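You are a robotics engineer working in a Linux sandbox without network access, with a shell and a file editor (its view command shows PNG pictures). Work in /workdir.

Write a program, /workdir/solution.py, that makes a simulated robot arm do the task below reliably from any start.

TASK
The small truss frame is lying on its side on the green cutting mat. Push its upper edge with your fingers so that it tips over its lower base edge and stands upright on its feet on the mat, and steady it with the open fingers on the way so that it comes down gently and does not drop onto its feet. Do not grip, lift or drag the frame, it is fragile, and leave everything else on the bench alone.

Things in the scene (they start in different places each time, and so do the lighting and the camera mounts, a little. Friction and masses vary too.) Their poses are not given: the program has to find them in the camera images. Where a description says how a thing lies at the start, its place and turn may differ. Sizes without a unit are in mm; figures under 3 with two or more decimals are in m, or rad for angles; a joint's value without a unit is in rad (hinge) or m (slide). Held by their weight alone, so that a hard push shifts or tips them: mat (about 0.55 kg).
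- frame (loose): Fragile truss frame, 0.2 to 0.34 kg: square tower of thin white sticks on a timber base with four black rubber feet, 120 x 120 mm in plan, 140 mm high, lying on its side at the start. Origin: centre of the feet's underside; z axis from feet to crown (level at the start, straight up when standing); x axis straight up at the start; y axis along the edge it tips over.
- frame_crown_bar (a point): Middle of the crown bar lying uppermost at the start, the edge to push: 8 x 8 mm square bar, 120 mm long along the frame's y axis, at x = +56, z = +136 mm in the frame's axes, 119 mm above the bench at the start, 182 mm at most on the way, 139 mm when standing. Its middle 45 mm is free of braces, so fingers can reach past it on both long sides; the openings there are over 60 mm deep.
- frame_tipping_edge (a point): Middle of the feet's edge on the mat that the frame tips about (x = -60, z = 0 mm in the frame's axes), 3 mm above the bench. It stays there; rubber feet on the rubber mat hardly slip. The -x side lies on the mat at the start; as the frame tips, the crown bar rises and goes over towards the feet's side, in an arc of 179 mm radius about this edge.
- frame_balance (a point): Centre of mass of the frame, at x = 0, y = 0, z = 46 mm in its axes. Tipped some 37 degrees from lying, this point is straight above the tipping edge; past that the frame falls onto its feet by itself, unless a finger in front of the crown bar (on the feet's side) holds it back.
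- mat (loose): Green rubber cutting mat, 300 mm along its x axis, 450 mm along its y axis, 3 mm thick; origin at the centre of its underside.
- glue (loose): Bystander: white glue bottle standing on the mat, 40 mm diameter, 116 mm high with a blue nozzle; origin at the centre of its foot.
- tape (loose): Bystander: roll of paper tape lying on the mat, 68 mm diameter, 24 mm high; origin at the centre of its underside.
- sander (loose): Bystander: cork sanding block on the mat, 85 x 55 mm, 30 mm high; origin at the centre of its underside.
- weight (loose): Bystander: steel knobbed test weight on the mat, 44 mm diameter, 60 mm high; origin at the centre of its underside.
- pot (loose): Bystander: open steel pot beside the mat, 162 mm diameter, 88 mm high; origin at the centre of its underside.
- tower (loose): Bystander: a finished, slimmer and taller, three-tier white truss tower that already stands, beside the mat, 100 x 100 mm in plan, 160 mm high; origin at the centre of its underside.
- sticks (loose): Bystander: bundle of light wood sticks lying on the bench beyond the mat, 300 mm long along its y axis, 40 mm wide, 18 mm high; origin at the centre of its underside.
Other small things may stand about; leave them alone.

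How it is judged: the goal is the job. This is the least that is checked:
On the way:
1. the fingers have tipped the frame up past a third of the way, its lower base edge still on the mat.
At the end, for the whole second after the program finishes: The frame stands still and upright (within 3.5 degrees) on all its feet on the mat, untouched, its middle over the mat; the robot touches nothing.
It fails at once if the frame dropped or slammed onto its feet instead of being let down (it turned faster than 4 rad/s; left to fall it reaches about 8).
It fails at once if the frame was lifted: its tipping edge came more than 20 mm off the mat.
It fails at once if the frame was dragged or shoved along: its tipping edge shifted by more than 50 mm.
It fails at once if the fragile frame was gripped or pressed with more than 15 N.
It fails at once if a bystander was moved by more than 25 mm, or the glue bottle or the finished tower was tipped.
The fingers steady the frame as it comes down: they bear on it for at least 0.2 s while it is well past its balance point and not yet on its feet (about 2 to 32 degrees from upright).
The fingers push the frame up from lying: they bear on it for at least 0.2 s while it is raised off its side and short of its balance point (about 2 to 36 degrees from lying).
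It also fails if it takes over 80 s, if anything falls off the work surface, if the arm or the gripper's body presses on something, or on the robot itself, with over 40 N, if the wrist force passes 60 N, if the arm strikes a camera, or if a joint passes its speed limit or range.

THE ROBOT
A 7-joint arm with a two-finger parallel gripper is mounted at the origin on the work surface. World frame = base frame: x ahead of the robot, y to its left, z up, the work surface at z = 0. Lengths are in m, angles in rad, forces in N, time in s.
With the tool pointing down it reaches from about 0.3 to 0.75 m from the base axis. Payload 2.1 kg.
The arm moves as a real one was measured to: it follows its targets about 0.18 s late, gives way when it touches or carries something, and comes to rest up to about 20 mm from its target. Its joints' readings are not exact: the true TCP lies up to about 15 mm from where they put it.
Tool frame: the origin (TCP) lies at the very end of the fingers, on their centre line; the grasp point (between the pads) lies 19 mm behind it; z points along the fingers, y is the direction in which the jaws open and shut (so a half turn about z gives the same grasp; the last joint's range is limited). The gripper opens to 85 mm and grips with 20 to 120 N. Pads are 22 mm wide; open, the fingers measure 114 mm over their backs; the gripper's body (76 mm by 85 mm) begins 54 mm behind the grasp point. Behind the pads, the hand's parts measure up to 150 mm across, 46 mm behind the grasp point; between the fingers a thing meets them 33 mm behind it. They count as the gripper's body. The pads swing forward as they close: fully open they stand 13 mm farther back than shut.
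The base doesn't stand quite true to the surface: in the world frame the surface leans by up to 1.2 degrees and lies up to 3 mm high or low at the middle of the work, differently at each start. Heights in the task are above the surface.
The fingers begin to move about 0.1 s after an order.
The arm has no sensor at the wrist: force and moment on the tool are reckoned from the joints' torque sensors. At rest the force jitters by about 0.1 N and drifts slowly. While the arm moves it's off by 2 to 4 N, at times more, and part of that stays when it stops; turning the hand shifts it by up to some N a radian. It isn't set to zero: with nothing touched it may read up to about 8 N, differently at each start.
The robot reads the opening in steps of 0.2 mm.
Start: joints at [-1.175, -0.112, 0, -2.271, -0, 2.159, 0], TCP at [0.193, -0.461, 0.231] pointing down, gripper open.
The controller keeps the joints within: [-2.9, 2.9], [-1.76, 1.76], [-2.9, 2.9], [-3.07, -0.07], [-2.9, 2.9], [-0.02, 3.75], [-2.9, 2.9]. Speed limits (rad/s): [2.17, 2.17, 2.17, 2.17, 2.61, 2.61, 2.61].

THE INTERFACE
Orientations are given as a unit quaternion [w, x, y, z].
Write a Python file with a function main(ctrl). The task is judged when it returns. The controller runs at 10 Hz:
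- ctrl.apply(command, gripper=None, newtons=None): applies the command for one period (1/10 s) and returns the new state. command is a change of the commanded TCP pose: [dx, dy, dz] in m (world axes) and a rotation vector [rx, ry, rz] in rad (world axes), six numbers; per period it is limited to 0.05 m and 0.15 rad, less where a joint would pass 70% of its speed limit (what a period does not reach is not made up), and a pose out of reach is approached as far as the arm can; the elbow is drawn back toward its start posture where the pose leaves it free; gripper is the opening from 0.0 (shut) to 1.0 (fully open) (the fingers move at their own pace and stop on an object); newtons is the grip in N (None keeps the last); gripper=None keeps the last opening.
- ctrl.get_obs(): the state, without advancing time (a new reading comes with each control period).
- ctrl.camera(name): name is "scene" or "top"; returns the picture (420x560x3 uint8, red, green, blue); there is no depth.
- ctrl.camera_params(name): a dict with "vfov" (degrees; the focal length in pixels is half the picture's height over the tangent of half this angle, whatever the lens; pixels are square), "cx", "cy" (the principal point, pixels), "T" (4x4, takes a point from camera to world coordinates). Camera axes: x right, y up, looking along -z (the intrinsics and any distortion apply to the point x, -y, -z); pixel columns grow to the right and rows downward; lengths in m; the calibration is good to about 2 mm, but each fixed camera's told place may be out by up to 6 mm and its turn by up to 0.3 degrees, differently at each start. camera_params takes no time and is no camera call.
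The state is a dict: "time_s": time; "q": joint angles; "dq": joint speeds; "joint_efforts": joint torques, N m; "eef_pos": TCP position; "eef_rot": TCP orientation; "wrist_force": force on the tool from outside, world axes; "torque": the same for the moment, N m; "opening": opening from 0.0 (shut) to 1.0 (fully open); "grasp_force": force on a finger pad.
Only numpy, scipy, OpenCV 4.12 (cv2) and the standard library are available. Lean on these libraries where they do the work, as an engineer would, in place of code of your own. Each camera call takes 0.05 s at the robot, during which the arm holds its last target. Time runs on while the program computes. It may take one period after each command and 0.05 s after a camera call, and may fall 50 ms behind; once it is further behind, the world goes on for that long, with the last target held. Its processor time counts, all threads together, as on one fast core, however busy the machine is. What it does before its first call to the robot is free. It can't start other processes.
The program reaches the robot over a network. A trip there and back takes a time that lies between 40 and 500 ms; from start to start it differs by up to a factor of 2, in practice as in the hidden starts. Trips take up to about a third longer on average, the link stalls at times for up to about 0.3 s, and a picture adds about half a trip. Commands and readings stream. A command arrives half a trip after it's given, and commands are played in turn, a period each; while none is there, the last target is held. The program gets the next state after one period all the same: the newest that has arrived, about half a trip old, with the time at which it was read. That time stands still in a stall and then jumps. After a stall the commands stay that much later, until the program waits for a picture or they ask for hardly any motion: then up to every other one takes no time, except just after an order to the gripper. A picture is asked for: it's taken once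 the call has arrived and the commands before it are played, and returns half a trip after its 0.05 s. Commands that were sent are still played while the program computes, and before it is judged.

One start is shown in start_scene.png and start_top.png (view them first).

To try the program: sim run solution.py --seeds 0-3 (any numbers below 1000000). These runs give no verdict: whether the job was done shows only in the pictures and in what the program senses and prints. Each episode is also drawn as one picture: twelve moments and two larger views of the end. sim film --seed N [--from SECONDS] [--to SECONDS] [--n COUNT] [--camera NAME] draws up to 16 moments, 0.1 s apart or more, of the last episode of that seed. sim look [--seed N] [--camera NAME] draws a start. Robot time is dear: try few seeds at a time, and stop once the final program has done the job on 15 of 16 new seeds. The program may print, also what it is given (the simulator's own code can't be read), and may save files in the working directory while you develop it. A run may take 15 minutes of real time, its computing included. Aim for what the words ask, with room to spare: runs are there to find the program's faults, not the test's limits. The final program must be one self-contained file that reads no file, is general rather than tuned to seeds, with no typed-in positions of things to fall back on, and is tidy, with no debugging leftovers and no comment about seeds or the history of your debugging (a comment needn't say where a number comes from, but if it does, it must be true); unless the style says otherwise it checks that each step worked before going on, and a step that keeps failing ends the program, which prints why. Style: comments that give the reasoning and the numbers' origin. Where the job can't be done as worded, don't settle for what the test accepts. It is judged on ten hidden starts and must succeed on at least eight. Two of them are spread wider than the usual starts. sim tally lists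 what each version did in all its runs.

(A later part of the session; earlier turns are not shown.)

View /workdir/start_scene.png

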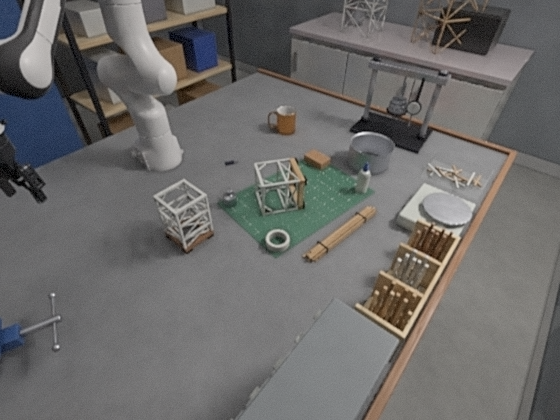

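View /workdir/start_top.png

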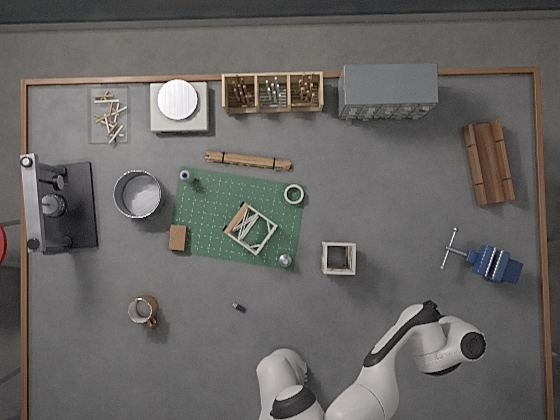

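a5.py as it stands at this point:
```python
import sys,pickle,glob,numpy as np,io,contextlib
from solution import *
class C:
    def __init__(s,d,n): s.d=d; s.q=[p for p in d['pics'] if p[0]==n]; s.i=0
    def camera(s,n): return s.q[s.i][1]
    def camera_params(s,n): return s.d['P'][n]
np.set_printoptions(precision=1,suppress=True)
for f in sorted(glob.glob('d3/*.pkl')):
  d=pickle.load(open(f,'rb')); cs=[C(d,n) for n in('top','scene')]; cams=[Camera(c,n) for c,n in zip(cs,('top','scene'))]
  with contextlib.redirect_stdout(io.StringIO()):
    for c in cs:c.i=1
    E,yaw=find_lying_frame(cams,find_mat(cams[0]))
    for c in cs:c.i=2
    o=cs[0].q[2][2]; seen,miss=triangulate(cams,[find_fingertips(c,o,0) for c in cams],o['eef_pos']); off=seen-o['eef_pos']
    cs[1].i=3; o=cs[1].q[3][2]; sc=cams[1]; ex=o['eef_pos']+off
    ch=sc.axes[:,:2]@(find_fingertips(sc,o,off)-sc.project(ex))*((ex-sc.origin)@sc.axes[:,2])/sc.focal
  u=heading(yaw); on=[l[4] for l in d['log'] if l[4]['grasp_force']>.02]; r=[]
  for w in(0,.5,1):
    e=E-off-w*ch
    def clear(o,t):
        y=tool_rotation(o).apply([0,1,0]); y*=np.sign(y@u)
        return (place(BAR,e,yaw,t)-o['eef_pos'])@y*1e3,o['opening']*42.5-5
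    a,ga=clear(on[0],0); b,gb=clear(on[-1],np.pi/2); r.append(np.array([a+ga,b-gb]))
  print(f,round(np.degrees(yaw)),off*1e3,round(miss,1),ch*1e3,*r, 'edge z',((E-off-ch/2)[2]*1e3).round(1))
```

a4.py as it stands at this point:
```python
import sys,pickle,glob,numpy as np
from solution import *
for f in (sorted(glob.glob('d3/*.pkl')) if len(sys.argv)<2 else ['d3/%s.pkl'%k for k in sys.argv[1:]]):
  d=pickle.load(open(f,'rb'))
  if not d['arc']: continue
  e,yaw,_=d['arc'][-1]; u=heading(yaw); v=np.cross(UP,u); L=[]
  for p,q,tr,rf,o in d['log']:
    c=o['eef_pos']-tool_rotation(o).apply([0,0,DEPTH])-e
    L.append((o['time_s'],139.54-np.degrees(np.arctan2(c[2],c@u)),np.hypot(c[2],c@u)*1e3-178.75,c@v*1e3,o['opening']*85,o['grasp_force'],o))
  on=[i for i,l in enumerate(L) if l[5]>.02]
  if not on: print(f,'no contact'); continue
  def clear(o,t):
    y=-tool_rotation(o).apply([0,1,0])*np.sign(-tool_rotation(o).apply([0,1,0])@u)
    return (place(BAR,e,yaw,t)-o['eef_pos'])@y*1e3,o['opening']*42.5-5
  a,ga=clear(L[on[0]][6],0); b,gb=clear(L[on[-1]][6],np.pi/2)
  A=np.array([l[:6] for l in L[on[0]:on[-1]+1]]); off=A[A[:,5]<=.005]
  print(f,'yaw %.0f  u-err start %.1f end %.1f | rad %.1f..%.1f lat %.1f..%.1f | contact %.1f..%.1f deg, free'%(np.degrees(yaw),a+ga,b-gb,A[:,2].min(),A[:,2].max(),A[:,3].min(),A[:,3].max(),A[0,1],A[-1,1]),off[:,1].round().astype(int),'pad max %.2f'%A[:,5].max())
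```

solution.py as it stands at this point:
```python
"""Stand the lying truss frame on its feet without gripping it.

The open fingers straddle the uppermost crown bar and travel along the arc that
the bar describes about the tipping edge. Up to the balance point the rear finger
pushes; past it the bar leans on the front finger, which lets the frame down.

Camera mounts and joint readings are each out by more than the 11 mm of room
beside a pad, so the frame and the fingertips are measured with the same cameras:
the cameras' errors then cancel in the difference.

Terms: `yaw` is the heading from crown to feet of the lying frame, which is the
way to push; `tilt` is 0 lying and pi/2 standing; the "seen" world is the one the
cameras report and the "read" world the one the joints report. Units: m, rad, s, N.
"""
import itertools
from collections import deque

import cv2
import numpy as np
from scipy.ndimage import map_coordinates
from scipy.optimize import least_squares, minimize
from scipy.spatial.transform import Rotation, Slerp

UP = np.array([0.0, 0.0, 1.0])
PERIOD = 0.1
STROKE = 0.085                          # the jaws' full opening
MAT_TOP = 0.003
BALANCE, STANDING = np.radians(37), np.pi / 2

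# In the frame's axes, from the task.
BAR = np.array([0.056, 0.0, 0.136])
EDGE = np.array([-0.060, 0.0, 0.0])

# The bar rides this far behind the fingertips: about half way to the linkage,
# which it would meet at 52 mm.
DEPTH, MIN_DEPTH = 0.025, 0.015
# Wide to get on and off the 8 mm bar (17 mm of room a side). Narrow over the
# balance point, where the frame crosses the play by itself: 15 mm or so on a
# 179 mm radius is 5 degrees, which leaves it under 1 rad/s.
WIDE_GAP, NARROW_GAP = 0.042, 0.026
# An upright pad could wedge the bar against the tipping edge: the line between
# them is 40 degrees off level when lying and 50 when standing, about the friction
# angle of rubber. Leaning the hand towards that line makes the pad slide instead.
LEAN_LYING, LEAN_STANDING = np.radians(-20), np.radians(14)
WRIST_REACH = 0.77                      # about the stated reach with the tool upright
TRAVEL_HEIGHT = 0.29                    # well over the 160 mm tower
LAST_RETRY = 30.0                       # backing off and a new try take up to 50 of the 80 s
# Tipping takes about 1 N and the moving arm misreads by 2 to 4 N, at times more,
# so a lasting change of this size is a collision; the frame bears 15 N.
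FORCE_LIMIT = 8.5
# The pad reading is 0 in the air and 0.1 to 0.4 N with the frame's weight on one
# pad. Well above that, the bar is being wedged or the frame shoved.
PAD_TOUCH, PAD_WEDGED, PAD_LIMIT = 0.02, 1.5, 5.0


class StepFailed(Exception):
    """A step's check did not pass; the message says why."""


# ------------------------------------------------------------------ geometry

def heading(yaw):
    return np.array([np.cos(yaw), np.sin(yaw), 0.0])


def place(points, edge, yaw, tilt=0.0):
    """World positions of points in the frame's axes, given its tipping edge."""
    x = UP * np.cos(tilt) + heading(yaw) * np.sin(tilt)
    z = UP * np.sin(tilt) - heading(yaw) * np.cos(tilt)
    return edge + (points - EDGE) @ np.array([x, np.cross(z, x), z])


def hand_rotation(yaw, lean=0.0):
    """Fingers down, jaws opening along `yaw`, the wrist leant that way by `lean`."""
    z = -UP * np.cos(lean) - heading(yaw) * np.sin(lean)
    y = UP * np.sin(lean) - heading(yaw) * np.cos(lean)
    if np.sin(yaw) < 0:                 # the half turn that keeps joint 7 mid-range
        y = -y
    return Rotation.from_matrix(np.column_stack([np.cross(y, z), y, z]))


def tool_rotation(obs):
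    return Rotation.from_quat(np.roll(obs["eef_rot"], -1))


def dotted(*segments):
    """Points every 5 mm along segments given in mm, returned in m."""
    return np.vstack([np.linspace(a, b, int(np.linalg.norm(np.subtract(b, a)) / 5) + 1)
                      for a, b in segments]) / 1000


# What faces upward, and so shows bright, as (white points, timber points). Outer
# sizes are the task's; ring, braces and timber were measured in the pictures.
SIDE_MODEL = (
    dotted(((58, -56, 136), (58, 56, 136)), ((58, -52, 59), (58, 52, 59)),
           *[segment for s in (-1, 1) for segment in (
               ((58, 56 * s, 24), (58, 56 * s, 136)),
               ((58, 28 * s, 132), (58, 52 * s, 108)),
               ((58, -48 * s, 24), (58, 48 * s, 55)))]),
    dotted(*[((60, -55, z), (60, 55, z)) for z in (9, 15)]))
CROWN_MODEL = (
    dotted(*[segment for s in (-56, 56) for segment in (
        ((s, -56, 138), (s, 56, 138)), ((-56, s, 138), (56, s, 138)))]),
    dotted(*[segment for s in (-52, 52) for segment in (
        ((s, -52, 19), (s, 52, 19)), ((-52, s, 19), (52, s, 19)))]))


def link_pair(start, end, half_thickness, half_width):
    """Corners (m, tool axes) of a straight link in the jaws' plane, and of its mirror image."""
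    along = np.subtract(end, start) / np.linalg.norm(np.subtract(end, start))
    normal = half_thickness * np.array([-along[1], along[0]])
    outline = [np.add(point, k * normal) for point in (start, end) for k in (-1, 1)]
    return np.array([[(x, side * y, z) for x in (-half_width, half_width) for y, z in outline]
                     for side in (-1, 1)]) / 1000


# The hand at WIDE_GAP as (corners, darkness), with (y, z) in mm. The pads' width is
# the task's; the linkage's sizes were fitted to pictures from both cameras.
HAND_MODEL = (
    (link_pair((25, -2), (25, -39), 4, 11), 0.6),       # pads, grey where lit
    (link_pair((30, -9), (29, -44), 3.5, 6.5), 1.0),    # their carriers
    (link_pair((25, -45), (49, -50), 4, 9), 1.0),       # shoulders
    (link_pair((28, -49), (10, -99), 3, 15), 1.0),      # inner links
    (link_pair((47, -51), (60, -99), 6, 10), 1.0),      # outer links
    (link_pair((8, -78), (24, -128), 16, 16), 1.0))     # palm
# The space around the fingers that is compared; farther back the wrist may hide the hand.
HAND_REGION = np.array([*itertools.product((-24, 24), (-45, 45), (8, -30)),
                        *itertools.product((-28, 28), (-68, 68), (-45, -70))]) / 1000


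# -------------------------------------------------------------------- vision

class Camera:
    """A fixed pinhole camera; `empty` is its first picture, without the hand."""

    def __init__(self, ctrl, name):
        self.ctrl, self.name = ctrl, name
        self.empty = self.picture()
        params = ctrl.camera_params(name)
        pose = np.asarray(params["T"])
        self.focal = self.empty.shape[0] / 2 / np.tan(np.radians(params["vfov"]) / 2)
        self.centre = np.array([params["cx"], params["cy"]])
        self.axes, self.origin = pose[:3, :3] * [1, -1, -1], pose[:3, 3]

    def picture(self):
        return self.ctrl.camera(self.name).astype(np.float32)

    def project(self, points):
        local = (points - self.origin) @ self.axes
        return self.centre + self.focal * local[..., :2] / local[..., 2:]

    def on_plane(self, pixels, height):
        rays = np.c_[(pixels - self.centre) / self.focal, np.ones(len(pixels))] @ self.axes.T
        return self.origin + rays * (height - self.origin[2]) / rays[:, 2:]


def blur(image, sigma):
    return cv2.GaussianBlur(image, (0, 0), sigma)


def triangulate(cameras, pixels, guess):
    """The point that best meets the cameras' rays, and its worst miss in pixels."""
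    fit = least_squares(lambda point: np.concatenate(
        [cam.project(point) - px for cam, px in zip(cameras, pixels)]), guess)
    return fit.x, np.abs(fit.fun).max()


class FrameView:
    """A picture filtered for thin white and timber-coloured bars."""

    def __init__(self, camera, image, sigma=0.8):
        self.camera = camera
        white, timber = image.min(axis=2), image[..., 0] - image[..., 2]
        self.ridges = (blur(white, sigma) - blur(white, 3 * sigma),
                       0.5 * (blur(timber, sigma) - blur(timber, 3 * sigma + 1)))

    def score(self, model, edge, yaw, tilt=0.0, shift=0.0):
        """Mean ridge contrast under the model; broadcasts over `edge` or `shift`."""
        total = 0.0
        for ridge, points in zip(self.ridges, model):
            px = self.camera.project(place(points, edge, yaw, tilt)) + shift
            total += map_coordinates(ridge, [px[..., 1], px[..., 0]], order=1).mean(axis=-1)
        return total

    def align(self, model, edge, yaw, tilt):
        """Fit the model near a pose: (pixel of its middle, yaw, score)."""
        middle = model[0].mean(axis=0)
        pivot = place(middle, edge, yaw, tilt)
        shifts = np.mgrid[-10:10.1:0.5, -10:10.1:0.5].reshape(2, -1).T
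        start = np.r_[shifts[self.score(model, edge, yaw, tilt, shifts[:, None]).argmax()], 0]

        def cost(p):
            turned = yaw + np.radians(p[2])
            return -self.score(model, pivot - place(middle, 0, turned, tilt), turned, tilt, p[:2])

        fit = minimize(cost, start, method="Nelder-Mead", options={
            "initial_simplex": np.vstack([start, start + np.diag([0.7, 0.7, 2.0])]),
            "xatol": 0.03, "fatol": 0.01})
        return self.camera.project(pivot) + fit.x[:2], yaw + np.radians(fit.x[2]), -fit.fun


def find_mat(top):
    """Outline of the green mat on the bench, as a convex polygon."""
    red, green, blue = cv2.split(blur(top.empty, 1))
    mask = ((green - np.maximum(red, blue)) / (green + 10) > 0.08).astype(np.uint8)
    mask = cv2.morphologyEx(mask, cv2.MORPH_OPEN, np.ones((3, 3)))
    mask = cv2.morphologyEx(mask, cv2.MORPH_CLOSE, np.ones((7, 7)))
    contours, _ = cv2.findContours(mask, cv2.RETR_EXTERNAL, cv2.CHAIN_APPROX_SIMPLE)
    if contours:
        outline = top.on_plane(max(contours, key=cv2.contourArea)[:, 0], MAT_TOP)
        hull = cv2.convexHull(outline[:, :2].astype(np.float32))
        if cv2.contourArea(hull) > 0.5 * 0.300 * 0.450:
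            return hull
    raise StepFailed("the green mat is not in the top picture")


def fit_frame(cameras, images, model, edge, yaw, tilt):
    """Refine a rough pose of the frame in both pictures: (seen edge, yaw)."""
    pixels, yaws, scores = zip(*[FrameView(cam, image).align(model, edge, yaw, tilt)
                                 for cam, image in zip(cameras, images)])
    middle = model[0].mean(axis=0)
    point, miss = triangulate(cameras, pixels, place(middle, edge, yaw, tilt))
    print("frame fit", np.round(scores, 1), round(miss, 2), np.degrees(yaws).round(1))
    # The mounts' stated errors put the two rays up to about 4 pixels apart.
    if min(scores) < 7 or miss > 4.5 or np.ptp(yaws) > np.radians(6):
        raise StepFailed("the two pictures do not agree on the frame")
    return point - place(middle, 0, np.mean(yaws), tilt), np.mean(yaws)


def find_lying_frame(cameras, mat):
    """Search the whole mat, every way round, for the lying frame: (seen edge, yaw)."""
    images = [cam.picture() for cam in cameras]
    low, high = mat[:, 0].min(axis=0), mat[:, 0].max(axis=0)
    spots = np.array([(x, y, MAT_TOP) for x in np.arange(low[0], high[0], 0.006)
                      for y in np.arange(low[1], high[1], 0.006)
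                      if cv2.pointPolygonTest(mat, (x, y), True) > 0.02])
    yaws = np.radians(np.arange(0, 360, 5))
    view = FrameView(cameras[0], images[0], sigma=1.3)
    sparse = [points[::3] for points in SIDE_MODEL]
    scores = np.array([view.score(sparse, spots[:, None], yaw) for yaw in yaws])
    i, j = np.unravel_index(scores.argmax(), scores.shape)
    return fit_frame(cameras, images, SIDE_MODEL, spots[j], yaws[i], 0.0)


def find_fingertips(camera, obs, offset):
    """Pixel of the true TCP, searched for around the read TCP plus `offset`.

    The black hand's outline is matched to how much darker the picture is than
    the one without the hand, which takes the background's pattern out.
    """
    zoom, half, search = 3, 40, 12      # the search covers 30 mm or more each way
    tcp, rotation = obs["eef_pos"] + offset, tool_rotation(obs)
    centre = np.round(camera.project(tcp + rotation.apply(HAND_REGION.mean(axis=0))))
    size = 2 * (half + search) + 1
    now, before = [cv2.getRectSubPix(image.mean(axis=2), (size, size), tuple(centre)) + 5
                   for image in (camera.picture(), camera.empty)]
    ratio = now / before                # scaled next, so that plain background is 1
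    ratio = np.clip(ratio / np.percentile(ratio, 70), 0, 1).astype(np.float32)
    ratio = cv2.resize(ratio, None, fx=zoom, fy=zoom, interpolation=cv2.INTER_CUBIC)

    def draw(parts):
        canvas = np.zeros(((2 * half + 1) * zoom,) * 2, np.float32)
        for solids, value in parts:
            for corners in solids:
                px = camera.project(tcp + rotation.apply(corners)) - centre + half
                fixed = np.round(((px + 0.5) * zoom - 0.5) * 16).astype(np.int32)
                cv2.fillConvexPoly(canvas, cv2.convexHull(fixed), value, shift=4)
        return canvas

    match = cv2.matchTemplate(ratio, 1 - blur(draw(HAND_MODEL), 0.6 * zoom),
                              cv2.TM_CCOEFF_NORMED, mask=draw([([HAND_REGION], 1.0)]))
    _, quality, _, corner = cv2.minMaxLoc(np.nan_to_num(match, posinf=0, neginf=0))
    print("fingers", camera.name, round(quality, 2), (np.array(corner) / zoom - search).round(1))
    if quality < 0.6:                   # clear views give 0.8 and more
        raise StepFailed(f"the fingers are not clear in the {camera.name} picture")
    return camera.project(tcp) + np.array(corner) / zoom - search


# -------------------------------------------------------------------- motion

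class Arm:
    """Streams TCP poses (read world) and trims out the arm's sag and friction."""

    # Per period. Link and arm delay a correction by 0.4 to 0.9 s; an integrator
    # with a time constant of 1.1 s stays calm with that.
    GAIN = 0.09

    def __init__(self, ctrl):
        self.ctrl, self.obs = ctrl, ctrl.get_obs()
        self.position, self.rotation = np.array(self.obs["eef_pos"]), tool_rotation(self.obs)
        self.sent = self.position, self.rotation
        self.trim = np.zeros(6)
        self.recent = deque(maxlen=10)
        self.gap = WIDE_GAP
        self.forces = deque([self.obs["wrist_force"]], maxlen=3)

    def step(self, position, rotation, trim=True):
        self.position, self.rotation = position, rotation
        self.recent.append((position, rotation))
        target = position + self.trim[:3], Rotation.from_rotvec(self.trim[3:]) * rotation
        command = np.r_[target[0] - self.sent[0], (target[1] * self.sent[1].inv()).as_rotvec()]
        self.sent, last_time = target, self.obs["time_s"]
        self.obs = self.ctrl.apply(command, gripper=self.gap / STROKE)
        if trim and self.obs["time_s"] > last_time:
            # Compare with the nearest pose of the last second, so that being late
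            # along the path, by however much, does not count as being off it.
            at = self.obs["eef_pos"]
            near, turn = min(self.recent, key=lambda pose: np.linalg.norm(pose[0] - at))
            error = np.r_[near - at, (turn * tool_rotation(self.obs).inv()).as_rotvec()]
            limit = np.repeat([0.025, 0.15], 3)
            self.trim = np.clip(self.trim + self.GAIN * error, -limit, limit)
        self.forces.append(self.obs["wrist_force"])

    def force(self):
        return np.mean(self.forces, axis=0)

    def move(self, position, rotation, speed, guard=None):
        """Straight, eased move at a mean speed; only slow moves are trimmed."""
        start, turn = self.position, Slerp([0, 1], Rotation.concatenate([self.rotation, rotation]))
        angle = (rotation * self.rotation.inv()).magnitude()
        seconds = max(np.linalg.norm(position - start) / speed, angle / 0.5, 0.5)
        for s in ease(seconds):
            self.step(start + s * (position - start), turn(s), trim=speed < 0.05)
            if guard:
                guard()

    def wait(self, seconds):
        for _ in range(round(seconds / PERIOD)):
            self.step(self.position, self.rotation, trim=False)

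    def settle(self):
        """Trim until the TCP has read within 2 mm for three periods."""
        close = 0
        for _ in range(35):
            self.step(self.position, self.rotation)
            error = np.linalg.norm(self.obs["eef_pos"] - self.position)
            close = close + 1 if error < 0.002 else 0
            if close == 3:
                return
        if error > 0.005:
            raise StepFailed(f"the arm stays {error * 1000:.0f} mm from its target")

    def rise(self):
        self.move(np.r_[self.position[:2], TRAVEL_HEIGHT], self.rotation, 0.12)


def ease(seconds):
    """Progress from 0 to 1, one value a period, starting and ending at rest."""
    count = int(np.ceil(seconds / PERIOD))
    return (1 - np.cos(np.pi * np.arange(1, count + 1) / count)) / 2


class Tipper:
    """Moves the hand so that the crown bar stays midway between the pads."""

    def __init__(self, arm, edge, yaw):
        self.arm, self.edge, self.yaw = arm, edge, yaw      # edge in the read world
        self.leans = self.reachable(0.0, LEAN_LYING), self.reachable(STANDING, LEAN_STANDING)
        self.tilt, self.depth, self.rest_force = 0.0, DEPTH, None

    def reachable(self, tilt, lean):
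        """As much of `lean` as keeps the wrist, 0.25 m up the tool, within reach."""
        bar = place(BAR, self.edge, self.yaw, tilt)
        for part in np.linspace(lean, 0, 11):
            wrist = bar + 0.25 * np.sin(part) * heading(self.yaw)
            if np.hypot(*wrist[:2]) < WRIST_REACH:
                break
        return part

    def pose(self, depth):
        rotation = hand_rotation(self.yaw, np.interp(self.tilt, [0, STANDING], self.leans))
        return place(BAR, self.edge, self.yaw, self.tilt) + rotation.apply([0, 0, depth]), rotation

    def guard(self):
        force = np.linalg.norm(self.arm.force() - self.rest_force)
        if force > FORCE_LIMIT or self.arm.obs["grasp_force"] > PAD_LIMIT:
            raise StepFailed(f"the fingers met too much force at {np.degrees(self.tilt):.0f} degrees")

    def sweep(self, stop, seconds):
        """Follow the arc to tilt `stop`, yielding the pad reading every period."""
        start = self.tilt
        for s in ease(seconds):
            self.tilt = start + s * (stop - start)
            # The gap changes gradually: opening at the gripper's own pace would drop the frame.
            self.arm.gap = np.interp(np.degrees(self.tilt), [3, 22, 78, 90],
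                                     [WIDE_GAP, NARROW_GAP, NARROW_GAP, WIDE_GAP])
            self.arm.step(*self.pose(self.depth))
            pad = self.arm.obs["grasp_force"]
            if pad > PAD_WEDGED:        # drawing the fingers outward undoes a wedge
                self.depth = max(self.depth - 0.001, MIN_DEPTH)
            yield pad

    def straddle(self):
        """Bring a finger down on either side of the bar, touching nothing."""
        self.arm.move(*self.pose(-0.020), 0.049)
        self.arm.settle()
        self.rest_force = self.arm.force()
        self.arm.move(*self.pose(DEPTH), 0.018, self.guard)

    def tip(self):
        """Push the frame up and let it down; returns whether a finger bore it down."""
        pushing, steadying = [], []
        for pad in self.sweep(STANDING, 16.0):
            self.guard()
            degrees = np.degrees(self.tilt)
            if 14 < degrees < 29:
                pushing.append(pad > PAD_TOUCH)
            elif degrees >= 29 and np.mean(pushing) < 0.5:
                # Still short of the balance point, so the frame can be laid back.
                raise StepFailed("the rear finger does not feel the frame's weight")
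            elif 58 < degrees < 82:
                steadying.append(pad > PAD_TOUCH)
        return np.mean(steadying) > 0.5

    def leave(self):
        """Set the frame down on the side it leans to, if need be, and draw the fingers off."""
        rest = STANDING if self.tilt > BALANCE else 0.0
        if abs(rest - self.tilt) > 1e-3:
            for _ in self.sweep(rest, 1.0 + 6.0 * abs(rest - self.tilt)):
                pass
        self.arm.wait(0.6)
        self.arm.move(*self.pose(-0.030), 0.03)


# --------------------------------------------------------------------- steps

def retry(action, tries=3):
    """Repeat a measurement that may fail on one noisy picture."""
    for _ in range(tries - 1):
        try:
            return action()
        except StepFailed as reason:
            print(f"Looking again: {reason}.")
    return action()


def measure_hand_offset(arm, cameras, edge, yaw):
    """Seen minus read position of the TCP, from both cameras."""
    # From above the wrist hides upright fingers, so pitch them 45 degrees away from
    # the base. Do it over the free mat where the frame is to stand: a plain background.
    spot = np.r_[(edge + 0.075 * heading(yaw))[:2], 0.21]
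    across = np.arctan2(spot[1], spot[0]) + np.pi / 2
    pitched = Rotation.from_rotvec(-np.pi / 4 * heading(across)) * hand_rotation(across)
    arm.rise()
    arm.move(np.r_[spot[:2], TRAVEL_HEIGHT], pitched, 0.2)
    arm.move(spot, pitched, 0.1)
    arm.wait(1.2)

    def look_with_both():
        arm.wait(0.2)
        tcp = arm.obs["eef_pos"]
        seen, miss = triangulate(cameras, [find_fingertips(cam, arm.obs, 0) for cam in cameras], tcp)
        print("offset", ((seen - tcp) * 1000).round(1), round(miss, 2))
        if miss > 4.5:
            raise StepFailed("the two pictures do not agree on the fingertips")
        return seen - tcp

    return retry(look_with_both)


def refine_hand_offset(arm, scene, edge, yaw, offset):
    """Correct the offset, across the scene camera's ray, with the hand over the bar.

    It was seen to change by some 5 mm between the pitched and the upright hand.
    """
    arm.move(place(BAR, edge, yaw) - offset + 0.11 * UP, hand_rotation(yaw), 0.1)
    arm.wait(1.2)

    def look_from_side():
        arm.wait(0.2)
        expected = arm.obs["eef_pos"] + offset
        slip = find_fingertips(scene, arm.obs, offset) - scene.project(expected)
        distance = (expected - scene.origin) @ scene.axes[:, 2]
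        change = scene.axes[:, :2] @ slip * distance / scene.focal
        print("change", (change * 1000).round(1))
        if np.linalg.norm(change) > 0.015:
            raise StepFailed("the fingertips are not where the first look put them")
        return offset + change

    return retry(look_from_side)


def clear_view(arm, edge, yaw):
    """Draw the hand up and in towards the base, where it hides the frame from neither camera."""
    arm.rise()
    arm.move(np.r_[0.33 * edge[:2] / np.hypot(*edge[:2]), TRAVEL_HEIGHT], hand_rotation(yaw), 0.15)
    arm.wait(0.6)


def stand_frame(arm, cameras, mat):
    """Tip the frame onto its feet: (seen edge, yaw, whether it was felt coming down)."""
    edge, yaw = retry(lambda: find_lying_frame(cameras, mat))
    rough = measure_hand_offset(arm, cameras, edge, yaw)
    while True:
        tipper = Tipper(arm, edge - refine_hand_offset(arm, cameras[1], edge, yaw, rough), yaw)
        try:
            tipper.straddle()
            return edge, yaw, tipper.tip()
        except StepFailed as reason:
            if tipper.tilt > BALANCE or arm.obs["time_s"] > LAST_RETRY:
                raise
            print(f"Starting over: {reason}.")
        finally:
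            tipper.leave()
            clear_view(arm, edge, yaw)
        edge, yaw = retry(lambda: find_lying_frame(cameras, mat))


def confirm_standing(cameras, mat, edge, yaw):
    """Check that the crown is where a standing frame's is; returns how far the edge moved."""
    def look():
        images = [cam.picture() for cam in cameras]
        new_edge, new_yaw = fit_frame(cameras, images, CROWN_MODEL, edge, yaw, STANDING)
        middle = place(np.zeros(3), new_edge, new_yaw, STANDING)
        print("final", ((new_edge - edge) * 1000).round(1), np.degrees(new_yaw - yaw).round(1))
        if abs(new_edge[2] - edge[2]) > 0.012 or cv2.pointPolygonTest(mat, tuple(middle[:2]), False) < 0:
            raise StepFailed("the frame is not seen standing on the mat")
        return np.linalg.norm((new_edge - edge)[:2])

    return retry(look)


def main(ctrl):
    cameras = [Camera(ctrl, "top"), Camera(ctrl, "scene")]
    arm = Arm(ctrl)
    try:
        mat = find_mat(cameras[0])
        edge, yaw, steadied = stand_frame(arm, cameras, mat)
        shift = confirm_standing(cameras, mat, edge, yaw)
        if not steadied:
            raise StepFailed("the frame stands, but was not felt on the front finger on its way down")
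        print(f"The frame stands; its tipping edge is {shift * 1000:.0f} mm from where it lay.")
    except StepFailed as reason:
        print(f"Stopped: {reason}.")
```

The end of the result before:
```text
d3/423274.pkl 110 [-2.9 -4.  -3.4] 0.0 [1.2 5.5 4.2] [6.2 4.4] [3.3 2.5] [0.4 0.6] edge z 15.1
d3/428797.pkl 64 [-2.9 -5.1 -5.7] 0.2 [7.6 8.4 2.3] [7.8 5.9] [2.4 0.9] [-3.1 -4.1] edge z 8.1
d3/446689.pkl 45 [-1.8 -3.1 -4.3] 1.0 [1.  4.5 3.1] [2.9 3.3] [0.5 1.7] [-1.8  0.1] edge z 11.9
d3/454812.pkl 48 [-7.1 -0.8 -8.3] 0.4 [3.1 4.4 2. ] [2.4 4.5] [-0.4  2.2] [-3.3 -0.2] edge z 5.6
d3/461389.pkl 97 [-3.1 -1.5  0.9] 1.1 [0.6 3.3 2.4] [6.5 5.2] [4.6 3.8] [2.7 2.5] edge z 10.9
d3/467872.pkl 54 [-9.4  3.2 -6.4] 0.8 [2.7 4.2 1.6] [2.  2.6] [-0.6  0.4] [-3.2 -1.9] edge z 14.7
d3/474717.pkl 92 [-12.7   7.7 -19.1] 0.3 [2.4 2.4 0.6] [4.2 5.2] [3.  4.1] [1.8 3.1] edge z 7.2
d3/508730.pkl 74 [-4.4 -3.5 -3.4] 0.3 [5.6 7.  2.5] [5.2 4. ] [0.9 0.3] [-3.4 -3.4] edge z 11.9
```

```bash
cd /workdir; cat > a6.py <<'E'
import sys,pickle,glob,numpy as np
from solution import *
from a5 import C
np.set_printoptions(precision=2,suppress=True)
for f in sorted(glob.glob('d3/*.pkl')):
  d=pickle.load(open(f,'rb')); L=d['log']
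  dq=np.array([l[4]['dq'] for l in L])/[2.17,2.17,2.17,2.17,2.61,2.61,2.61]; i,j=np.unravel_index(abs(dq).argmax(),dq.shape)
  F=np.array([l[4]['wrist_force'] for l in L]); m=max(np.linalg.norm(F[k-2:k+1].mean(0)-l[3]) for k,l in enumerate(L) if l[3] is not None)
  q=np.array([l[4]['q'] for l in L]); tr=np.array([l[2] for l in L])
  print(f,'step',i,'joint',j+1,round(dq[i,j],2),'F %.1f'%m,'trim',abs(tr).max(0)*[1e3,1e3,1e3,57,57,57],'\n   ',q.min(0),q.max(0))
  cs=[C(d,n) for n in('top','scene')]; cams=[Camera(c,n) for c,n in zip(cs,('top','scene'))]
  mat=find_mat(cams[0]); E,yaw=find_lying_frame(cams,mat)
  try: fit_frame(cams,[c.empty for c in cams],CROWN_MODEL,E,yaw,STANDING); print('   ACCEPTED')
  except StepFailed as e: print('   rejected')
E
python3 a6.py | tail -n +9; sim film --seed 5 --from 21 --to 36 --n 4 --camera scene
```

```text
d3/423274.pkl step 48 joint 3 -0.66 F 3.1 trim [11.04  9.78  4.46  1.6   1.25  1.67] 
    [-1.18 -0.75 -0.9  -2.85 -0.3   1.92 -0.68] [ 0.99  0.55  0.29 -1.62  0.52  3.43  0.28]
frame fit [39.  29.1] 0.28 [109.7 109.6]
frame fit [8.8 6.7] 1.37 [109.6 112.3]
   rejected
d3/428797.pkl step 42 joint 3 -0.55 F 3.6 trim [12.5   8.36 16.74  0.93  1.67  1.45] 
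    [-1.18 -0.7  -0.16 -2.64 -0.21  1.73 -0.4 ] [ 0.13  0.5   0.25 -1.46  0.42  3.36  0.58]
frame fit [34.8 27.7] 0.41 [63.8 64.8]
frame fit [6.5 5.8] 0.73 [64.8 65.1]
   rejected
d3/446689.pkl step 73 joint 3 -0.7 F 4.9 trim [25.   25.    7.07  5.07  8.55  8.55] 
    [-1.18 -0.71 -1.   -2.7  -0.43  1.38 -0.19] [ 1.07  0.75  0.33 -0.84  0.73  3.37  0.99]
frame fit [42.3 29.2] 0.52 [45.  45.3]
frame fit [9.1 6.7] 0.69 [45.4 44.1]
   rejected
d3/454812.pkl step 66 joint 1 -0.49 F 5.6 trim [5.05 3.87 5.31 1.62 0.95 1.06] 
    [-1.18 -0.7  -0.29 -2.8  -0.17  1.7  -0.3 ] [ 0.32  0.41  0.28 -1.6   0.65  3.46  0.92]
frame fit [38.  25.8] 0.41 [48.1 48.8]
frame fit [7.3 4.9] 0.53 [47.9 47.5]
   rejected
d3/461389.pkl step 45 joint 3 -0.5 F 4.5 trim [8.53 4.82 6.59 1.71 1.19 1.12] 
    [-1.18 -0.72 -0.46 -2.87 -0.33  1.92 -0.71] [ 0.48  0.39  0.24 -1.85  0.52  3.47  0.37]
frame fit [40.7 25.1] 1.03 [96.8 97. ]
frame fit [6.8 5.8] 3.78 [98.5 94.3]
   rejected
d3/467872.pkl step 45 joint 3 -0.64 F 3.1 trim [ 4.34  6.59 19.89  1.34  1.13  0.93] 
    [-1.18 -0.7  -0.28 -2.67 -0.16  1.6  -0.25] [ 0.24  0.58  0.26 -1.24  0.54  3.36  0.78]
frame fit [23.9 14.5] 0.88 [54.4 54.2]
frame fit [5.9 3.6] 0.85 [52.7 53. ]
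   rejected
d3/474717.pkl step 44 joint 3 -0.52 F 3.5 trim [8.68 4.8  6.71 1.74 1.03 1.09] 
    [-1.18 -0.71 -0.6  -2.84 -0.3   1.91 -0.67] [ 0.51  0.41  0.24 -1.86  0.49  3.47  0.41]
frame fit [38.4 28.6] 0.44 [92.5 92.4]
frame fit [8.1 7.1] 4.53 [87.5 91. ]
   rejected
d3/508730.pkl step 47 joint 3 -0.54 F 4.3 trim [9.12 3.93 7.36 1.77 1.18 1.07] 
    [-1.18 -0.75 -0.33 -2.87 -0.23  1.78 -0.45] [ 0.58  0.32  0.26 -1.74  0.54  3.47  0.73]
frame fit [30.1 21. ] 0.42 [74.1 73.3]
frame fit [7.3 4.1] 1.34 [74.3 73. ]
   rejected
picture: /workdir/pics/part_1_5.png
```

```bash
cd /workdir; cat > kin.py <<'E'
import numpy as np
from solution import *
DH=[(0,.333,0),(0,0,-np.pi/2),(0,.316,np.pi/2),(.0825,0,np.pi/2),(-.0825,.384,-np.pi/2),(0,0,np.pi/2),(.088,0,np.pi/2)]
Q0=np.array([-1.175,-.112,0,-2.271,0,2.159,0])
def fk(q,L=[.27]):
    T=np.eye(4);A=[]
    for (a,d,al),t in zip(DH,q):
        c,s,ca,sa=np.cos(t),np.sin(t),np.cos(al),np.sin(al)
        T=T@np.array([[c,-s,0,a],[s*ca,c*ca,-sa,-d*sa],[s*sa,c*sa,ca,d*ca],[0,0,0,1]]);A.append(T)
    p=T[:3,3]+T[:3,2]*L[0]
    return p,Rotation.from_matrix(T[:3,:3]),np.array([np.r_[np.cross(a[:3,2],p-a[:3,3]),a[:3,2]] for a in A]).T
p,R,_=fk(Q0); L=[.27+p[2]-.231]; print(p,L,R.as_quat())
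class K:
    def __init__(s): s.q=Q0.copy(); s.p,s.R,_=fk(s.q,L); s.t=0; s.Q=[s.q]; s.err=0
    def get_obs(s):
        p,R,_=fk(s.q,L); return dict(time_s=s.t,eef_pos=p,eef_rot=np.roll(R.as_quat(),1),wrist_force=np.zeros(3),grasp_force=.2)
    def apply(s,c,gripper=None):
        s.p=s.p+c[:3]; s.R=Rotation.from_rotvec(c[3:])*s.R; s.t+=.1
        for k in range(3):
            p,R,J=fk(s.q,L); e=np.r_[s.p-p,(s.R*R.inv()).as_rotvec()]; Ji=J.T@np.linalg.inv(J@J.T+1e-4*np.eye(6))
            s.q=s.q+Ji@e+(k==0)*.05*(np.eye(7)-Ji@J)@(Q0-s.q)
        s.err=max(s.err,np.linalg.norm(e[:3])); s.Q.append(s.q); return s.get_obs()
np.set_printoptions(precision=2,suppress=True,linewidth=200)
for across in(None,0,25):
  V=[];Q=[];E=[]
  for x,y,yaw in itertools.product((.45,.64),(-.17,.14),(30,90,150)):
    yaw=np.radians(yaw); e=np.array([x,y,.003]); k=K(); arm=Arm(k)
    spot=np.r_[(e+.06*heading(yaw))[:2],.21]
    a=np.arctan2(spot[1],spot[0])+np.pi/2 if across is None else np.radians(across)
    P=Rotation.from_rotvec(-np.pi/4*heading(a))*hand_rotation(a)
    arm.rise(); arm.move(np.r_[spot[:2],TRAVEL_HEIGHT],P,.2); arm.move(spot,P,.1); arm.wait(1)
    arm.move(place(BAR,e,yaw)+.11*UP,hand_rotation(yaw),.1); arm.wait(1)
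    t=Tipper(arm,e,yaw); t.straddle(); t.tip(); t.leave(); clear_view(arm,e,yaw)
    q=np.array(k.Q); V.append((abs(np.diff(q,axis=0)).max(0)/[.217,.217,.217,.217,.261,.261,.261]).max()); Q.append(q); E.append((k.err*1e3,k.t,*np.degrees(t.leans)))
  Q=np.vstack(Q); print(across,np.array(V),'\n',Q.min(0),Q.max(0),'\n',np.array(E).T)
E
python3 kin.py
```

View /workdir/pics/part_1_5.png

```text
[ 0.19273533 -0.46125827  0.24180665] [np.float64(0.28080664540820066)] [ 8.32328984e-01 -5.54281935e-01 -9.28146248e-17  3.01637089e-17]
None [0.41 0.4  0.36 0.67 0.58 0.41 1.25 1.7  2.99 0.63 1.4  3.36] 
 [-1.58 -1.28 -1.42 -3.19 -1.13  1.28 -1.48] [ 1.69  1.23  1.25 -0.17  1.18  3.5   1.56] 
 [[  0.01   0.01   0.01   0.03   0.01   0.01  11.25   3.45  17.07   0.26   0.66   9.12]
 [ 34.5   33.9   34.2   36.8   35.4   34.6   36.4   35.4   35.7   38.3   36.8   36.  ]
 [-20.   -20.   -20.   -20.   -20.   -20.   -20.   -20.     0.   -20.   -20.    -2.  ]
 [ 14.    14.    14.    14.    14.    14.     5.6   14.    14.     0.    14.    14.  ]]
0 [0.5  0.47 0.46 0.46 0.39 0.37 1.25 0.6  2.35 1.01 0.62 0.48] 
 [-2.54 -1.44 -0.09 -3.11 -1.06  1.23 -1.46] [ 0.21  1.23  2.11 -0.18  1.23  2.98  2.19] 
 [[  0.01   0.01   0.01   0.01   0.01   0.01  11.25   0.06  15.93   3.22   0.02   0.01]
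 [ 34.2   35.1   36.1   35.6   36.9   37.8   36.1   36.9   38.    37.3   38.3   39.2 ]
 [-20.   -20.   -20.   -20.   -20.   -20.   -20.   -20.     0.   -20.   -20.    -2.  ]
 [ 14.    14.    14.    14.    14.    14.     5.6   14.    14.     0.    14.    14.  ]]
25 [0.46 0.44 0.42 0.46 0.39 0.39 1.25 1.1  2.79 0.61 0.46 0.39] 
 [-3.41 -1.35 -0.09 -3.11 -1.22  1.28 -1.82] [ 0.21  1.08  2.68 -0.15  1.26  3.    1.9 ] 
 [[  0.01   0.01   0.01   0.01   0.01   0.01  11.25   8.37  21.29   0.26   0.01   0.01]
 [ 34.2   34.4   35.3   35.6   36.2   37.    36.1   36.2   37.6   37.3   37.6   38.4 ]
 [-20.   -20.   -20.   -20.   -20.   -20.   -20.   -20.     0.   -20.   -20.    -2.  ]
 [ 14.    14.    14.    14.    14.    14.     5.6   14.    14.     0.    14.    14.  ]]
```

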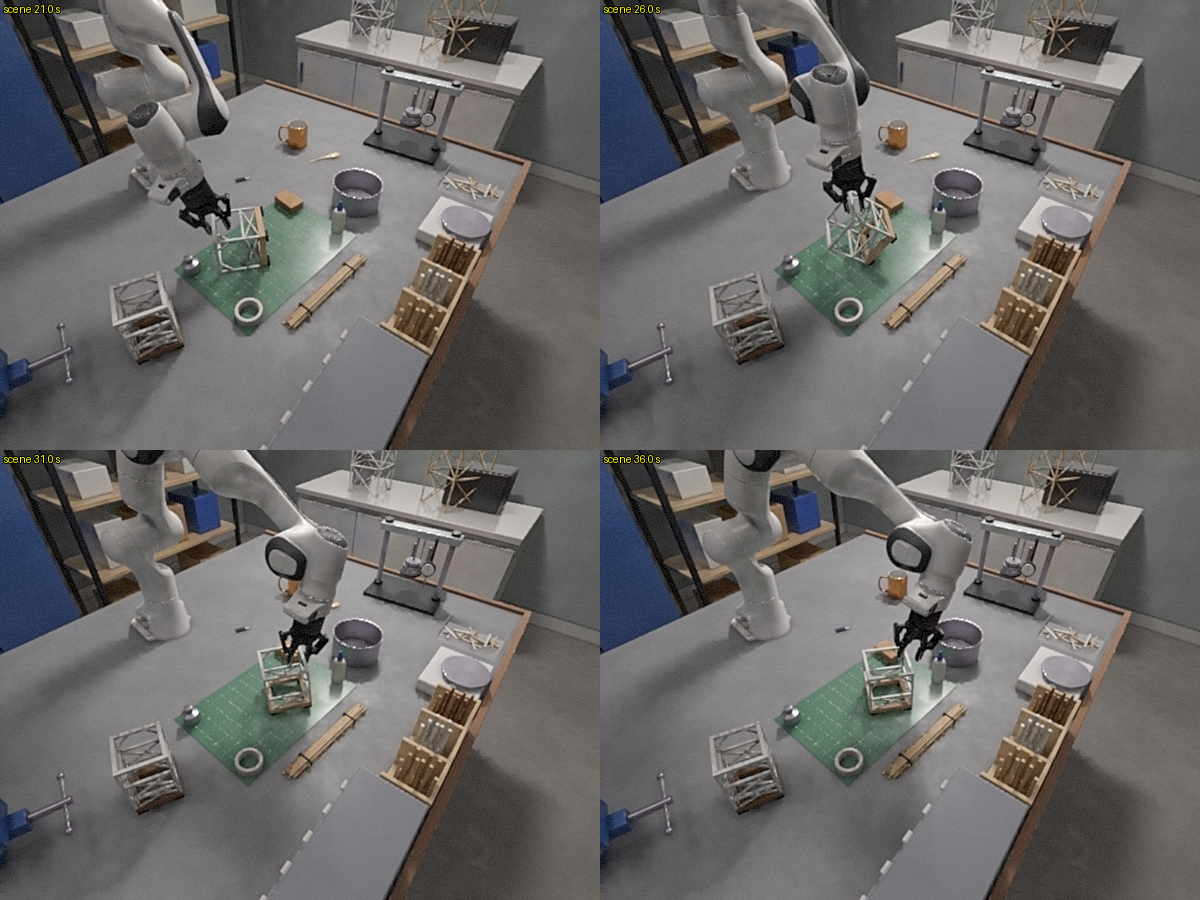

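```bash
cd /workdir; python3 - <<'E'
import pickle,numpy as np
np.set_printoptions(precision=2,suppress=True,linewidth=200)
d=pickle.load(open('d3/446689.pkl','rb'))
for i,l in enumerate(d['log']):
    if i%4==0 and i<170 or i%20==0: print(i,l[4]['q'],l[0],(l[4]['eef_pos']-l[0])*1e3)
E
```

```text
0 [-1.18 -0.11 -0.   -2.27 -0.    2.16 -0.  ] [ 0.19 -0.46  0.24] [-0.   -0.01 -5.7 ]
4 [-1.17 -0.11 -0.   -2.27  0.    2.15 -0.  ] [ 0.19 -0.46  0.29] [  0.35  -0.84 -56.78]
8 [-1.18 -0.16  0.   -2.19  0.    2.04  0.  ] [ 0.21 -0.44  0.29] [-12.7  -18.85  -7.54]
12 [-1.15 -0.18  0.01 -2.21  0.01  2.03 -0.  ] [ 0.25 -0.4   0.29] [-37.53 -53.67  -5.14]
16 [-1.08 -0.3   0.04 -2.33  0.07  2.09 -0.04] [ 0.3  -0.32  0.29] [-53.82 -77.94  -3.16]
20 [-0.94 -0.44  0.09 -2.49  0.17  2.21 -0.08] [ 0.38 -0.23  0.29] [-63.69 -91.33  -2.57]
24 [-0.76 -0.54  0.15 -2.62  0.27  2.36 -0.11] [ 0.46 -0.13  0.29] [ -75.67 -103.56   -2.57]
28 [-0.56 -0.56  0.21 -2.69  0.35  2.55 -0.13] [ 0.53 -0.04  0.29] [ -85.51 -106.45   -2.07]
32 [-0.37 -0.48  0.27 -2.7   0.39  2.79 -0.14] [0.59 0.03 0.29] [-85.04 -94.42   1.15]
36 [-0.23 -0.3   0.3  -2.62  0.38  3.   -0.18] [0.63 0.08 0.29] [-63.82 -63.94  -1.26]
40 [-0.17 -0.16  0.32 -2.53  0.3   3.12 -0.19] [0.64 0.09 0.29] [-34.93 -31.63  -3.2 ]
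44 [-0.15 -0.07  0.33 -2.46  0.2   3.17 -0.17] [0.64 0.09 0.25] [-9.78 -5.98 34.75]
48 [-0.09 -0.01  0.24 -2.46  0.05  3.23 -0.06] [0.64 0.09 0.21] [-3.17 -3.26 56.55]
52 [ 0.09  0.11  0.06 -2.48  0.03  3.36 -0.04] [0.64 0.09 0.21] [-1.61 -1.29  4.58]
56 [ 0.1   0.13  0.05 -2.48  0.03  3.37 -0.04] [0.64 0.09 0.21] [-1.24 -2.44 -0.39]
60 [ 0.1   0.13  0.05 -2.48  0.03  3.37 -0.04] [0.64 0.09 0.21] [-1.23 -2.46 -0.36]
64 [ 0.1   0.13  0.04 -2.48  0.03  3.37 -0.04] [0.64 0.09 0.21] [ 1.28 -0.1  -0.89]
68 [ 0.15  0.13  0.   -2.48  0.05  3.37 -0.04] [0.62 0.07 0.21] [20.49 15.57 -4.81]
72 [ 0.66  0.1  -0.49 -2.48  0.17  3.29 -0.06] [0.59 0.04 0.22] [45.3  40.79 -8.83]
76 [ 1.07  0.03 -1.   -2.47 -0.33  3.12  0.44] [0.55 0.   0.23] [ 66.21  68.6  -11.05]
80 [ 0.96 -0.13 -0.93 -2.44 -0.43  2.78  0.65] [ 0.52 -0.03  0.23] [ 63.65  59.42 -13.84]
84 [ 0.81 -0.19 -0.8  -2.38 -0.31  2.49  0.69] [ 0.5  -0.05  0.24] [46.94 43.48 -7.84]
88 [ 0.69 -0.19 -0.71 -2.35 -0.22  2.36  0.71] [ 0.5  -0.05  0.24] [31.04 29.24 -3.24]
92 [ 0.6  -0.19 -0.62 -2.34 -0.19  2.34  0.71] [ 0.5  -0.05  0.24] [27.45 28.47  0.96]
96 [ 0.52 -0.19 -0.54 -2.34 -0.17  2.34  0.71] [ 0.5  -0.05  0.24] [27.17 28.89  2.4 ]
100 [ 0.44 -0.18 -0.47 -2.34 -0.15  2.34  0.71] [ 0.5  -0.05  0.24] [26.86 29.07  2.19]
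104 [ 0.37 -0.17 -0.4  -2.34 -0.14  2.34  0.7 ] [ 0.5  -0.05  0.23] [27.06 30.2  11.22]
108 [ 0.32 -0.16 -0.37 -2.35 -0.08  2.34  0.67] [ 0.49 -0.05  0.21] [23.8 23.1 27.6]
112 [ 0.26 -0.15 -0.37 -2.4   0.02  2.38  0.61] [ 0.49 -0.06  0.18] [12.84 14.42 34.54]
116 [ 0.21 -0.14 -0.37 -2.49  0.17  2.51  0.49] [ 0.49 -0.06  0.15] [ 6.86 10.22 31.02]
120 [ 0.19 -0.12 -0.37 -2.55  0.37  2.62  0.32] [ 0.49 -0.06  0.14] [ 2.6   7.49 15.44]
124 [ 0.18 -0.1  -0.35 -2.57  0.48  2.65  0.21] [ 0.49 -0.06  0.14] [1.26 5.56 5.84]
128 [ 0.14 -0.1  -0.32 -2.57  0.5   2.65  0.19] [ 0.49 -0.06  0.14] [1.71 5.31 6.36]
132 [ 0.11 -0.1  -0.29 -2.57  0.52  2.65  0.17] [ 0.49 -0.06  0.14] [1.81 4.77 5.78]
136 [ 0.09 -0.09 -0.27 -2.57  0.55  2.65  0.14] [ 0.49 -0.06  0.14] [1.3  4.4  3.23]
140 [ 0.07 -0.08 -0.25 -2.57  0.57  2.65  0.12] [ 0.49 -0.06  0.14] [0.88 4.14 1.14]
144 [ 0.04 -0.08 -0.23 -2.57  0.58  2.65  0.1 ] [ 0.49 -0.06  0.14] [ 0.65  3.66 -0.13]
148 [ 0.02 -0.08 -0.21 -2.57  0.59  2.65  0.09] [ 0.49 -0.06  0.14] [ 0.4   3.41 -0.67]
152 [ 0.   -0.08 -0.19 -2.57  0.6   2.64  0.08] [ 0.49 -0.06  0.14] [-0.14  3.43 -0.82]
156 [-0.01 -0.08 -0.18 -2.57  0.6   2.64  0.08] [ 0.49 -0.06  0.14] [-0.54  3.37 -0.73]
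160 [-0.03 -0.08 -0.16 -2.57  0.61  2.64  0.07] [ 0.49 -0.06  0.14] [-1.89  2.44  3.06]
164 [-0.04 -0.07 -0.15 -2.57  0.62  2.64  0.06] [ 0.49 -0.06  0.13] [-4.42  2.13  8.76]
168 [-0.05 -0.05 -0.13 -2.56  0.65  2.64  0.04] [ 0.5  -0.06  0.12] [-7.5   3.55 11.56]
180 [-0.07  0.04 -0.07 -2.53  0.72  2.7  -0.  ] [ 0.5  -0.05  0.1 ] [-1.67  6.11  3.03]
200 [-0.11  0.06 -0.02 -2.52  0.71  2.71  0.01] [ 0.51 -0.05  0.11] [ 1.3   4.39 -4.73]
220 [-0.11  0.04  0.   -2.48  0.5   2.67  0.24] [ 0.52 -0.03  0.13] [-1.19 -2.53 -5.41]
240 [-0.08  0.04  0.02 -2.37  0.27  2.55  0.5 ] [ 0.55 -0.    0.15] [-7.87 -3.52  3.53]
260 [-0.    0.16  0.03 -2.15  0.08  2.38  0.74] [0.58 0.03 0.16] [-5.23 -4.01 -0.63]
280 [ 0.08  0.32  0.03 -1.9  -0.03  2.2   0.87] [0.62 0.07 0.16] [-5.8  -3.11  2.29]
300 [ 0.18  0.52 -0.01 -1.6  -0.09  2.    0.95] [0.65 0.1  0.14] [-1.91  0.08  1.93]
320 [ 0.25  0.7  -0.04 -1.36 -0.11  1.86  0.98] [0.66 0.11 0.13] [ 2.78  2.81 -0.14]
340 [ 0.28  0.75 -0.06 -1.3  -0.11  1.84  0.99] [0.67 0.12 0.12] [ 2.39  5.65 -2.29]
360 [ 0.29  0.74 -0.07 -1.25 -0.11  1.79  0.99] [0.68 0.13 0.16] [  0.61   1.5  -25.7 ]
380 [ 0.29  0.75 -0.07 -0.84 -0.11  1.38  0.99] [0.65 0.12 0.29] [32.94 14.14  5.78]
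400 [ 0.24 -0.54 -0.08 -2.49 -0.11  1.92  0.99] [0.33 0.02 0.29] [42.41 17.04  6.07]
```

```bash
cd /workdir; python3 - <<'E'
s=open('solution.py').read()
def cut(a,b,new):
    global s
    i=s.index(a); j=s.index(b,i) if b else len(s); s=s[:i]+new+s[j:]
def rep(a,b):
    global s
    assert s.count(a)==1,(a,s.count(a)); s=s.replace(a,b)
s=''.join(l for l in s.splitlines(True) if not l.strip().startswith(('print("frame fit','print("fingers','print("offset','print("change','print("final')))
rep('''def dotted(''','''def within(point, radius):
    """The point, drawn in towards the base axis if it is farther out than `radius`."""
    return np.r_[point[:2] * min(1.0, radius / np.hypot(*point[:2])), point[2]]


def dotted(''')
rep('def fit_frame(cameras, images, model, edge, yaw, tilt):','def fit_frame(cameras, images, model, edge, yaw, tilt, min_score):')
rep('min(scores) < 7','min(scores) < min_score')
rep('''    return fit_frame(cameras, images, SIDE_MODEL, spots[j], yaws[i], 0.0)''','''    # A lying frame scores 14 even in shadow, and up to 45 in full light.
    return fit_frame(cameras, images, SIDE_MODEL, spots[j], yaws[i], 0.0, min_score=8)''')
rep('''        new_edge, new_yaw = fit_frame(cameras, images, CROWN_MODEL, edge, yaw, STANDING)''','''        # A standing frame scores 20 and more, a scene with it still lying under 10.
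        new_edge, new_yaw = fit_frame(cameras, images, CROWN_MODEL, edge, yaw, STANDING, min_score=12)''')
rep('"the two pictures do not agree on the frame"','''f"the two pictures do not show the frame {'standing' if tilt else 'lying'}"''')
rep('''    def settle(self):''','''    def go(self, position, rotation, speed):
        """Move through free space and come to rest there."""
        for _ in range(3):
            self.move(position, rotation, speed)
            self.wait(1.2)
            at, turn = np.array(self.obs["eef_pos"]), tool_rotation(self.obs)
            if np.linalg.norm(at - position) < 0.020 and (turn * rotation.inv()).magnitude() < 0.08:
                return
            # More than the arm's stated 20 mm: the controller dropped motion at a
            # joint's speed limit. Count the commands afresh from where the arm is.
            self.position, self.rotation = self.sent = at, turn
            self.trim = np.zeros(6)
        raise StepFailed("the arm does not reach a viewing pose")

    def settle(self):''')
cut("    def rise(self):","\n\ndef ease",'''    def rise(self):
        self.move(self.position + 0.045 * UP, self.rotation, 0.09)
''')
cut("    # From above the wrist hides","    def look_with_both",'''    # From above the wrist hides upright fingers, so pitch them by 45 degrees: sideways,
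    # as pitching outward makes joints 5 and 7 parallel and the elbow swings. The free
    # mat where the frame is to stand gives a plain background.
    spot = within(np.r_[(edge + 0.060 * heading(yaw))[:2], 0.22], 0.58)
    pitched = Rotation.from_rotvec([-np.pi / 4, 0, 0]) * hand_rotation(0.0)
    arm.rise()
    arm.move(np.r_[spot[:2], TRAVEL_HEIGHT], pitched, 0.2)
    arm.go(spot, pitched, 0.1)

''')
cut("    It was seen to change","    def look_from_side",'''    The joints' error changes by 3 to 12 mm between the two poses. The pads met the
    bar closest to where expected with about 0.7 of that change applied.
    """
    arm.go(within(place(BAR, edge, yaw) - offset + 0.11 * UP, 0.68), hand_rotation(yaw), 0.1)

''')
rep("> 0.015:","> 0.020:")
rep("return offset + change","return offset + 0.7 * change")
cut("    arm.move(np.r_[0.33 *","\n\ndef stand_frame",'''    arm.go(within(np.r_[edge[:2], TRAVEL_HEIGHT], 0.34), hand_rotation(yaw), 0.15)
''')
rep("angle / 0.5","angle / 0.6")
rep('''                pass
        self.arm.wait(0.6)
''','''                pass
''')
rep('''        """Follow the arc to tilt `stop`, yielding the pad reading every period."""
        start = self.tilt
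        for s in ease(seconds):''','''        """Follow the arc to tilt `stop`, yielding the pad reading every period."""
        start = self.tilt
        for s in np.r_[ease(seconds), np.ones(6)]:          # and let the arm catch up''')
rep("self.pose(-0.020), 0.049","self.pose(-0.020), 0.045")
open('solution.py','w').write(s)
h=open('harness_tail.py').read()
h=h.replace("def main(ctrl):",'''_mml=cv2.minMaxLoc
def _m(a):
    r=_mml(a); print('  match %.2f'%r[1],(np.array(r[3])/3-12).round(1),end=''); return r
cv2.minMaxLoc=_m
_al=FrameView.align
def _a(s,*a):
    r=_al(s,*a); print('  fit %.0f'%r[2],end=''); return r
FrameView.align=_a
def main(ctrl):''').replace("d3/","d4/")
open('harness_tail.py','w').write(h)
k=open('kin.py').read()
k=k.replace("for across in(None,0,25)","for across in(0,)").replace("(.45,.64)","(.47,.62)").replace("(30,90,150)","(35,90,145)")
k=k.replace("spot=np.r_[(e+.06*heading(yaw))[:2],.21]","spot=within(np.r_[(e+.06*heading(yaw))[:2],.22],.58)").replace("place(BAR,e,yaw)+.11*UP","within(place(BAR,e,yaw)+.11*UP,.68)")
open('kin.py','w').write(k)
E
python3 kin.py; mkdir -p d4; sed -i 's/d3/d4/g' a2.py a4.py; cat solution.py harness_tail.py > dev.py; sim run dev.py --seeds 2,8,9 | grep -v drawn; python3 a4.py
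```

```text
[ 0.19273533 -0.46125827  0.24180665] [np.float64(0.28080664540820066)] [ 8.32328984e-01 -5.54281935e-01 -9.28146248e-17  3.01637089e-17]
0 [0.48 0.48 0.49 0.45 0.43 0.38 0.8  0.74 1.01 0.47 0.47 0.58] 
 [-3.09 -1.3  -0.04 -3.02 -0.64  1.3  -1.75] [ 0.22  0.87  2.09 -0.67  1.29  2.93  1.84] 
 [[  0.01   0.01   0.01   0.01   0.01   0.01   0.08   0.05   0.3    0.01   0.01   0.02]
 [ 34.7   35.    35.5   36.    36.6   37.1   35.5   36.2   37.4   36.5   37.5   38.5 ]
 [-20.   -20.   -20.   -20.   -20.   -20.   -20.   -20.     0.   -20.   -20.   -10.  ]
 [ 14.    14.    14.    14.    14.    14.    14.    14.    14.     5.6   14.    14.  ]]
seed 2: ran (45.6 s, 0.95 s of it while the program computed)
  peaks (forces smoothed over 0.04 s; joint_speed as a share of its limit): {'wrist_N': 3.13, 'joint_speed': 0.67}
  printed:
      fit 42  fit 29  match 0.93 [-0.7 -1. ]  match 0.91 [-0.3  0. ]  match 0.96 [0.3 0.3]  fit 50  fit 43The frame stands; its tipping edge is 1 mm from where it lay.
    rec 446689 maxF 3.3 maxpad 1.03 [(array([0.588, 0.041, 0.009]), np.float64(45.0), array([-20.,  14.]))]
seed 8: ran (43.21 s, 0.82 s of it while the program computed)
  peaks (forces smoothed over 0.04 s; joint_speed as a share of its limit): {'wrist_N': 1.69, 'joint_speed': 0.66}
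  printed:
      fit 37  fit 21  match 0.81 [0.7 1.3]  match 0.76 [1.7 3. ]  match 0.92 [ 1. -1.]  fit 45  fit 30The frame stands; its tipping edge is 2 mm from where it lay.
    rec 487220 maxF 4.2 maxpad 0.62 [(array([0.539, 0.085, 0.007]), np.float64(86.0), array([-20.,  14.]))]
seed 9: ran (45.28 s, 0.98 s of it while the program computed)
  peaks (forces smoothed over 0.04 s; joint_speed as a share of its limit): {'wrist_N': 1.53, 'joint_speed': 0.59}
  printed:
      fit 34  fit 29  match 0.93 [-2. -1.]  match 0.96 [-0.7 -1. ]  match 0.92 [0.7 1. ]  fit 49  fit 31The frame stands; its tipping edge is 1 mm from where it lay.
    rec 479919 maxF 4.2 maxpad 0.53 [(array([ 0.509, -0.098,  0.011]), np.float64(130.0), array([-20.,  14.]))]
3 run
d4/446689.pkl yaw 45  u-err start -3.3 end 1.0 | rad -3.4..5.8 lat -3.4..5.0 | contact 5.9..85.2 deg, free [40 41 42 43 44] pad max 1.03
d4/479919.pkl yaw 130  u-err start 2.9 end 2.0 | rad -1.6..2.4 lat -2.2..1.4 | contact 4.5..84.8 deg, free [38 39 40 41 42] pad max 0.53
d4/487220.pkl yaw 86  u-err start -6.2 end -6.0 | rad -3.3..4.8 lat -3.7..6.2 | contact 7.0..87.1 deg, free [42 43 43 44] pad max 0.62
```

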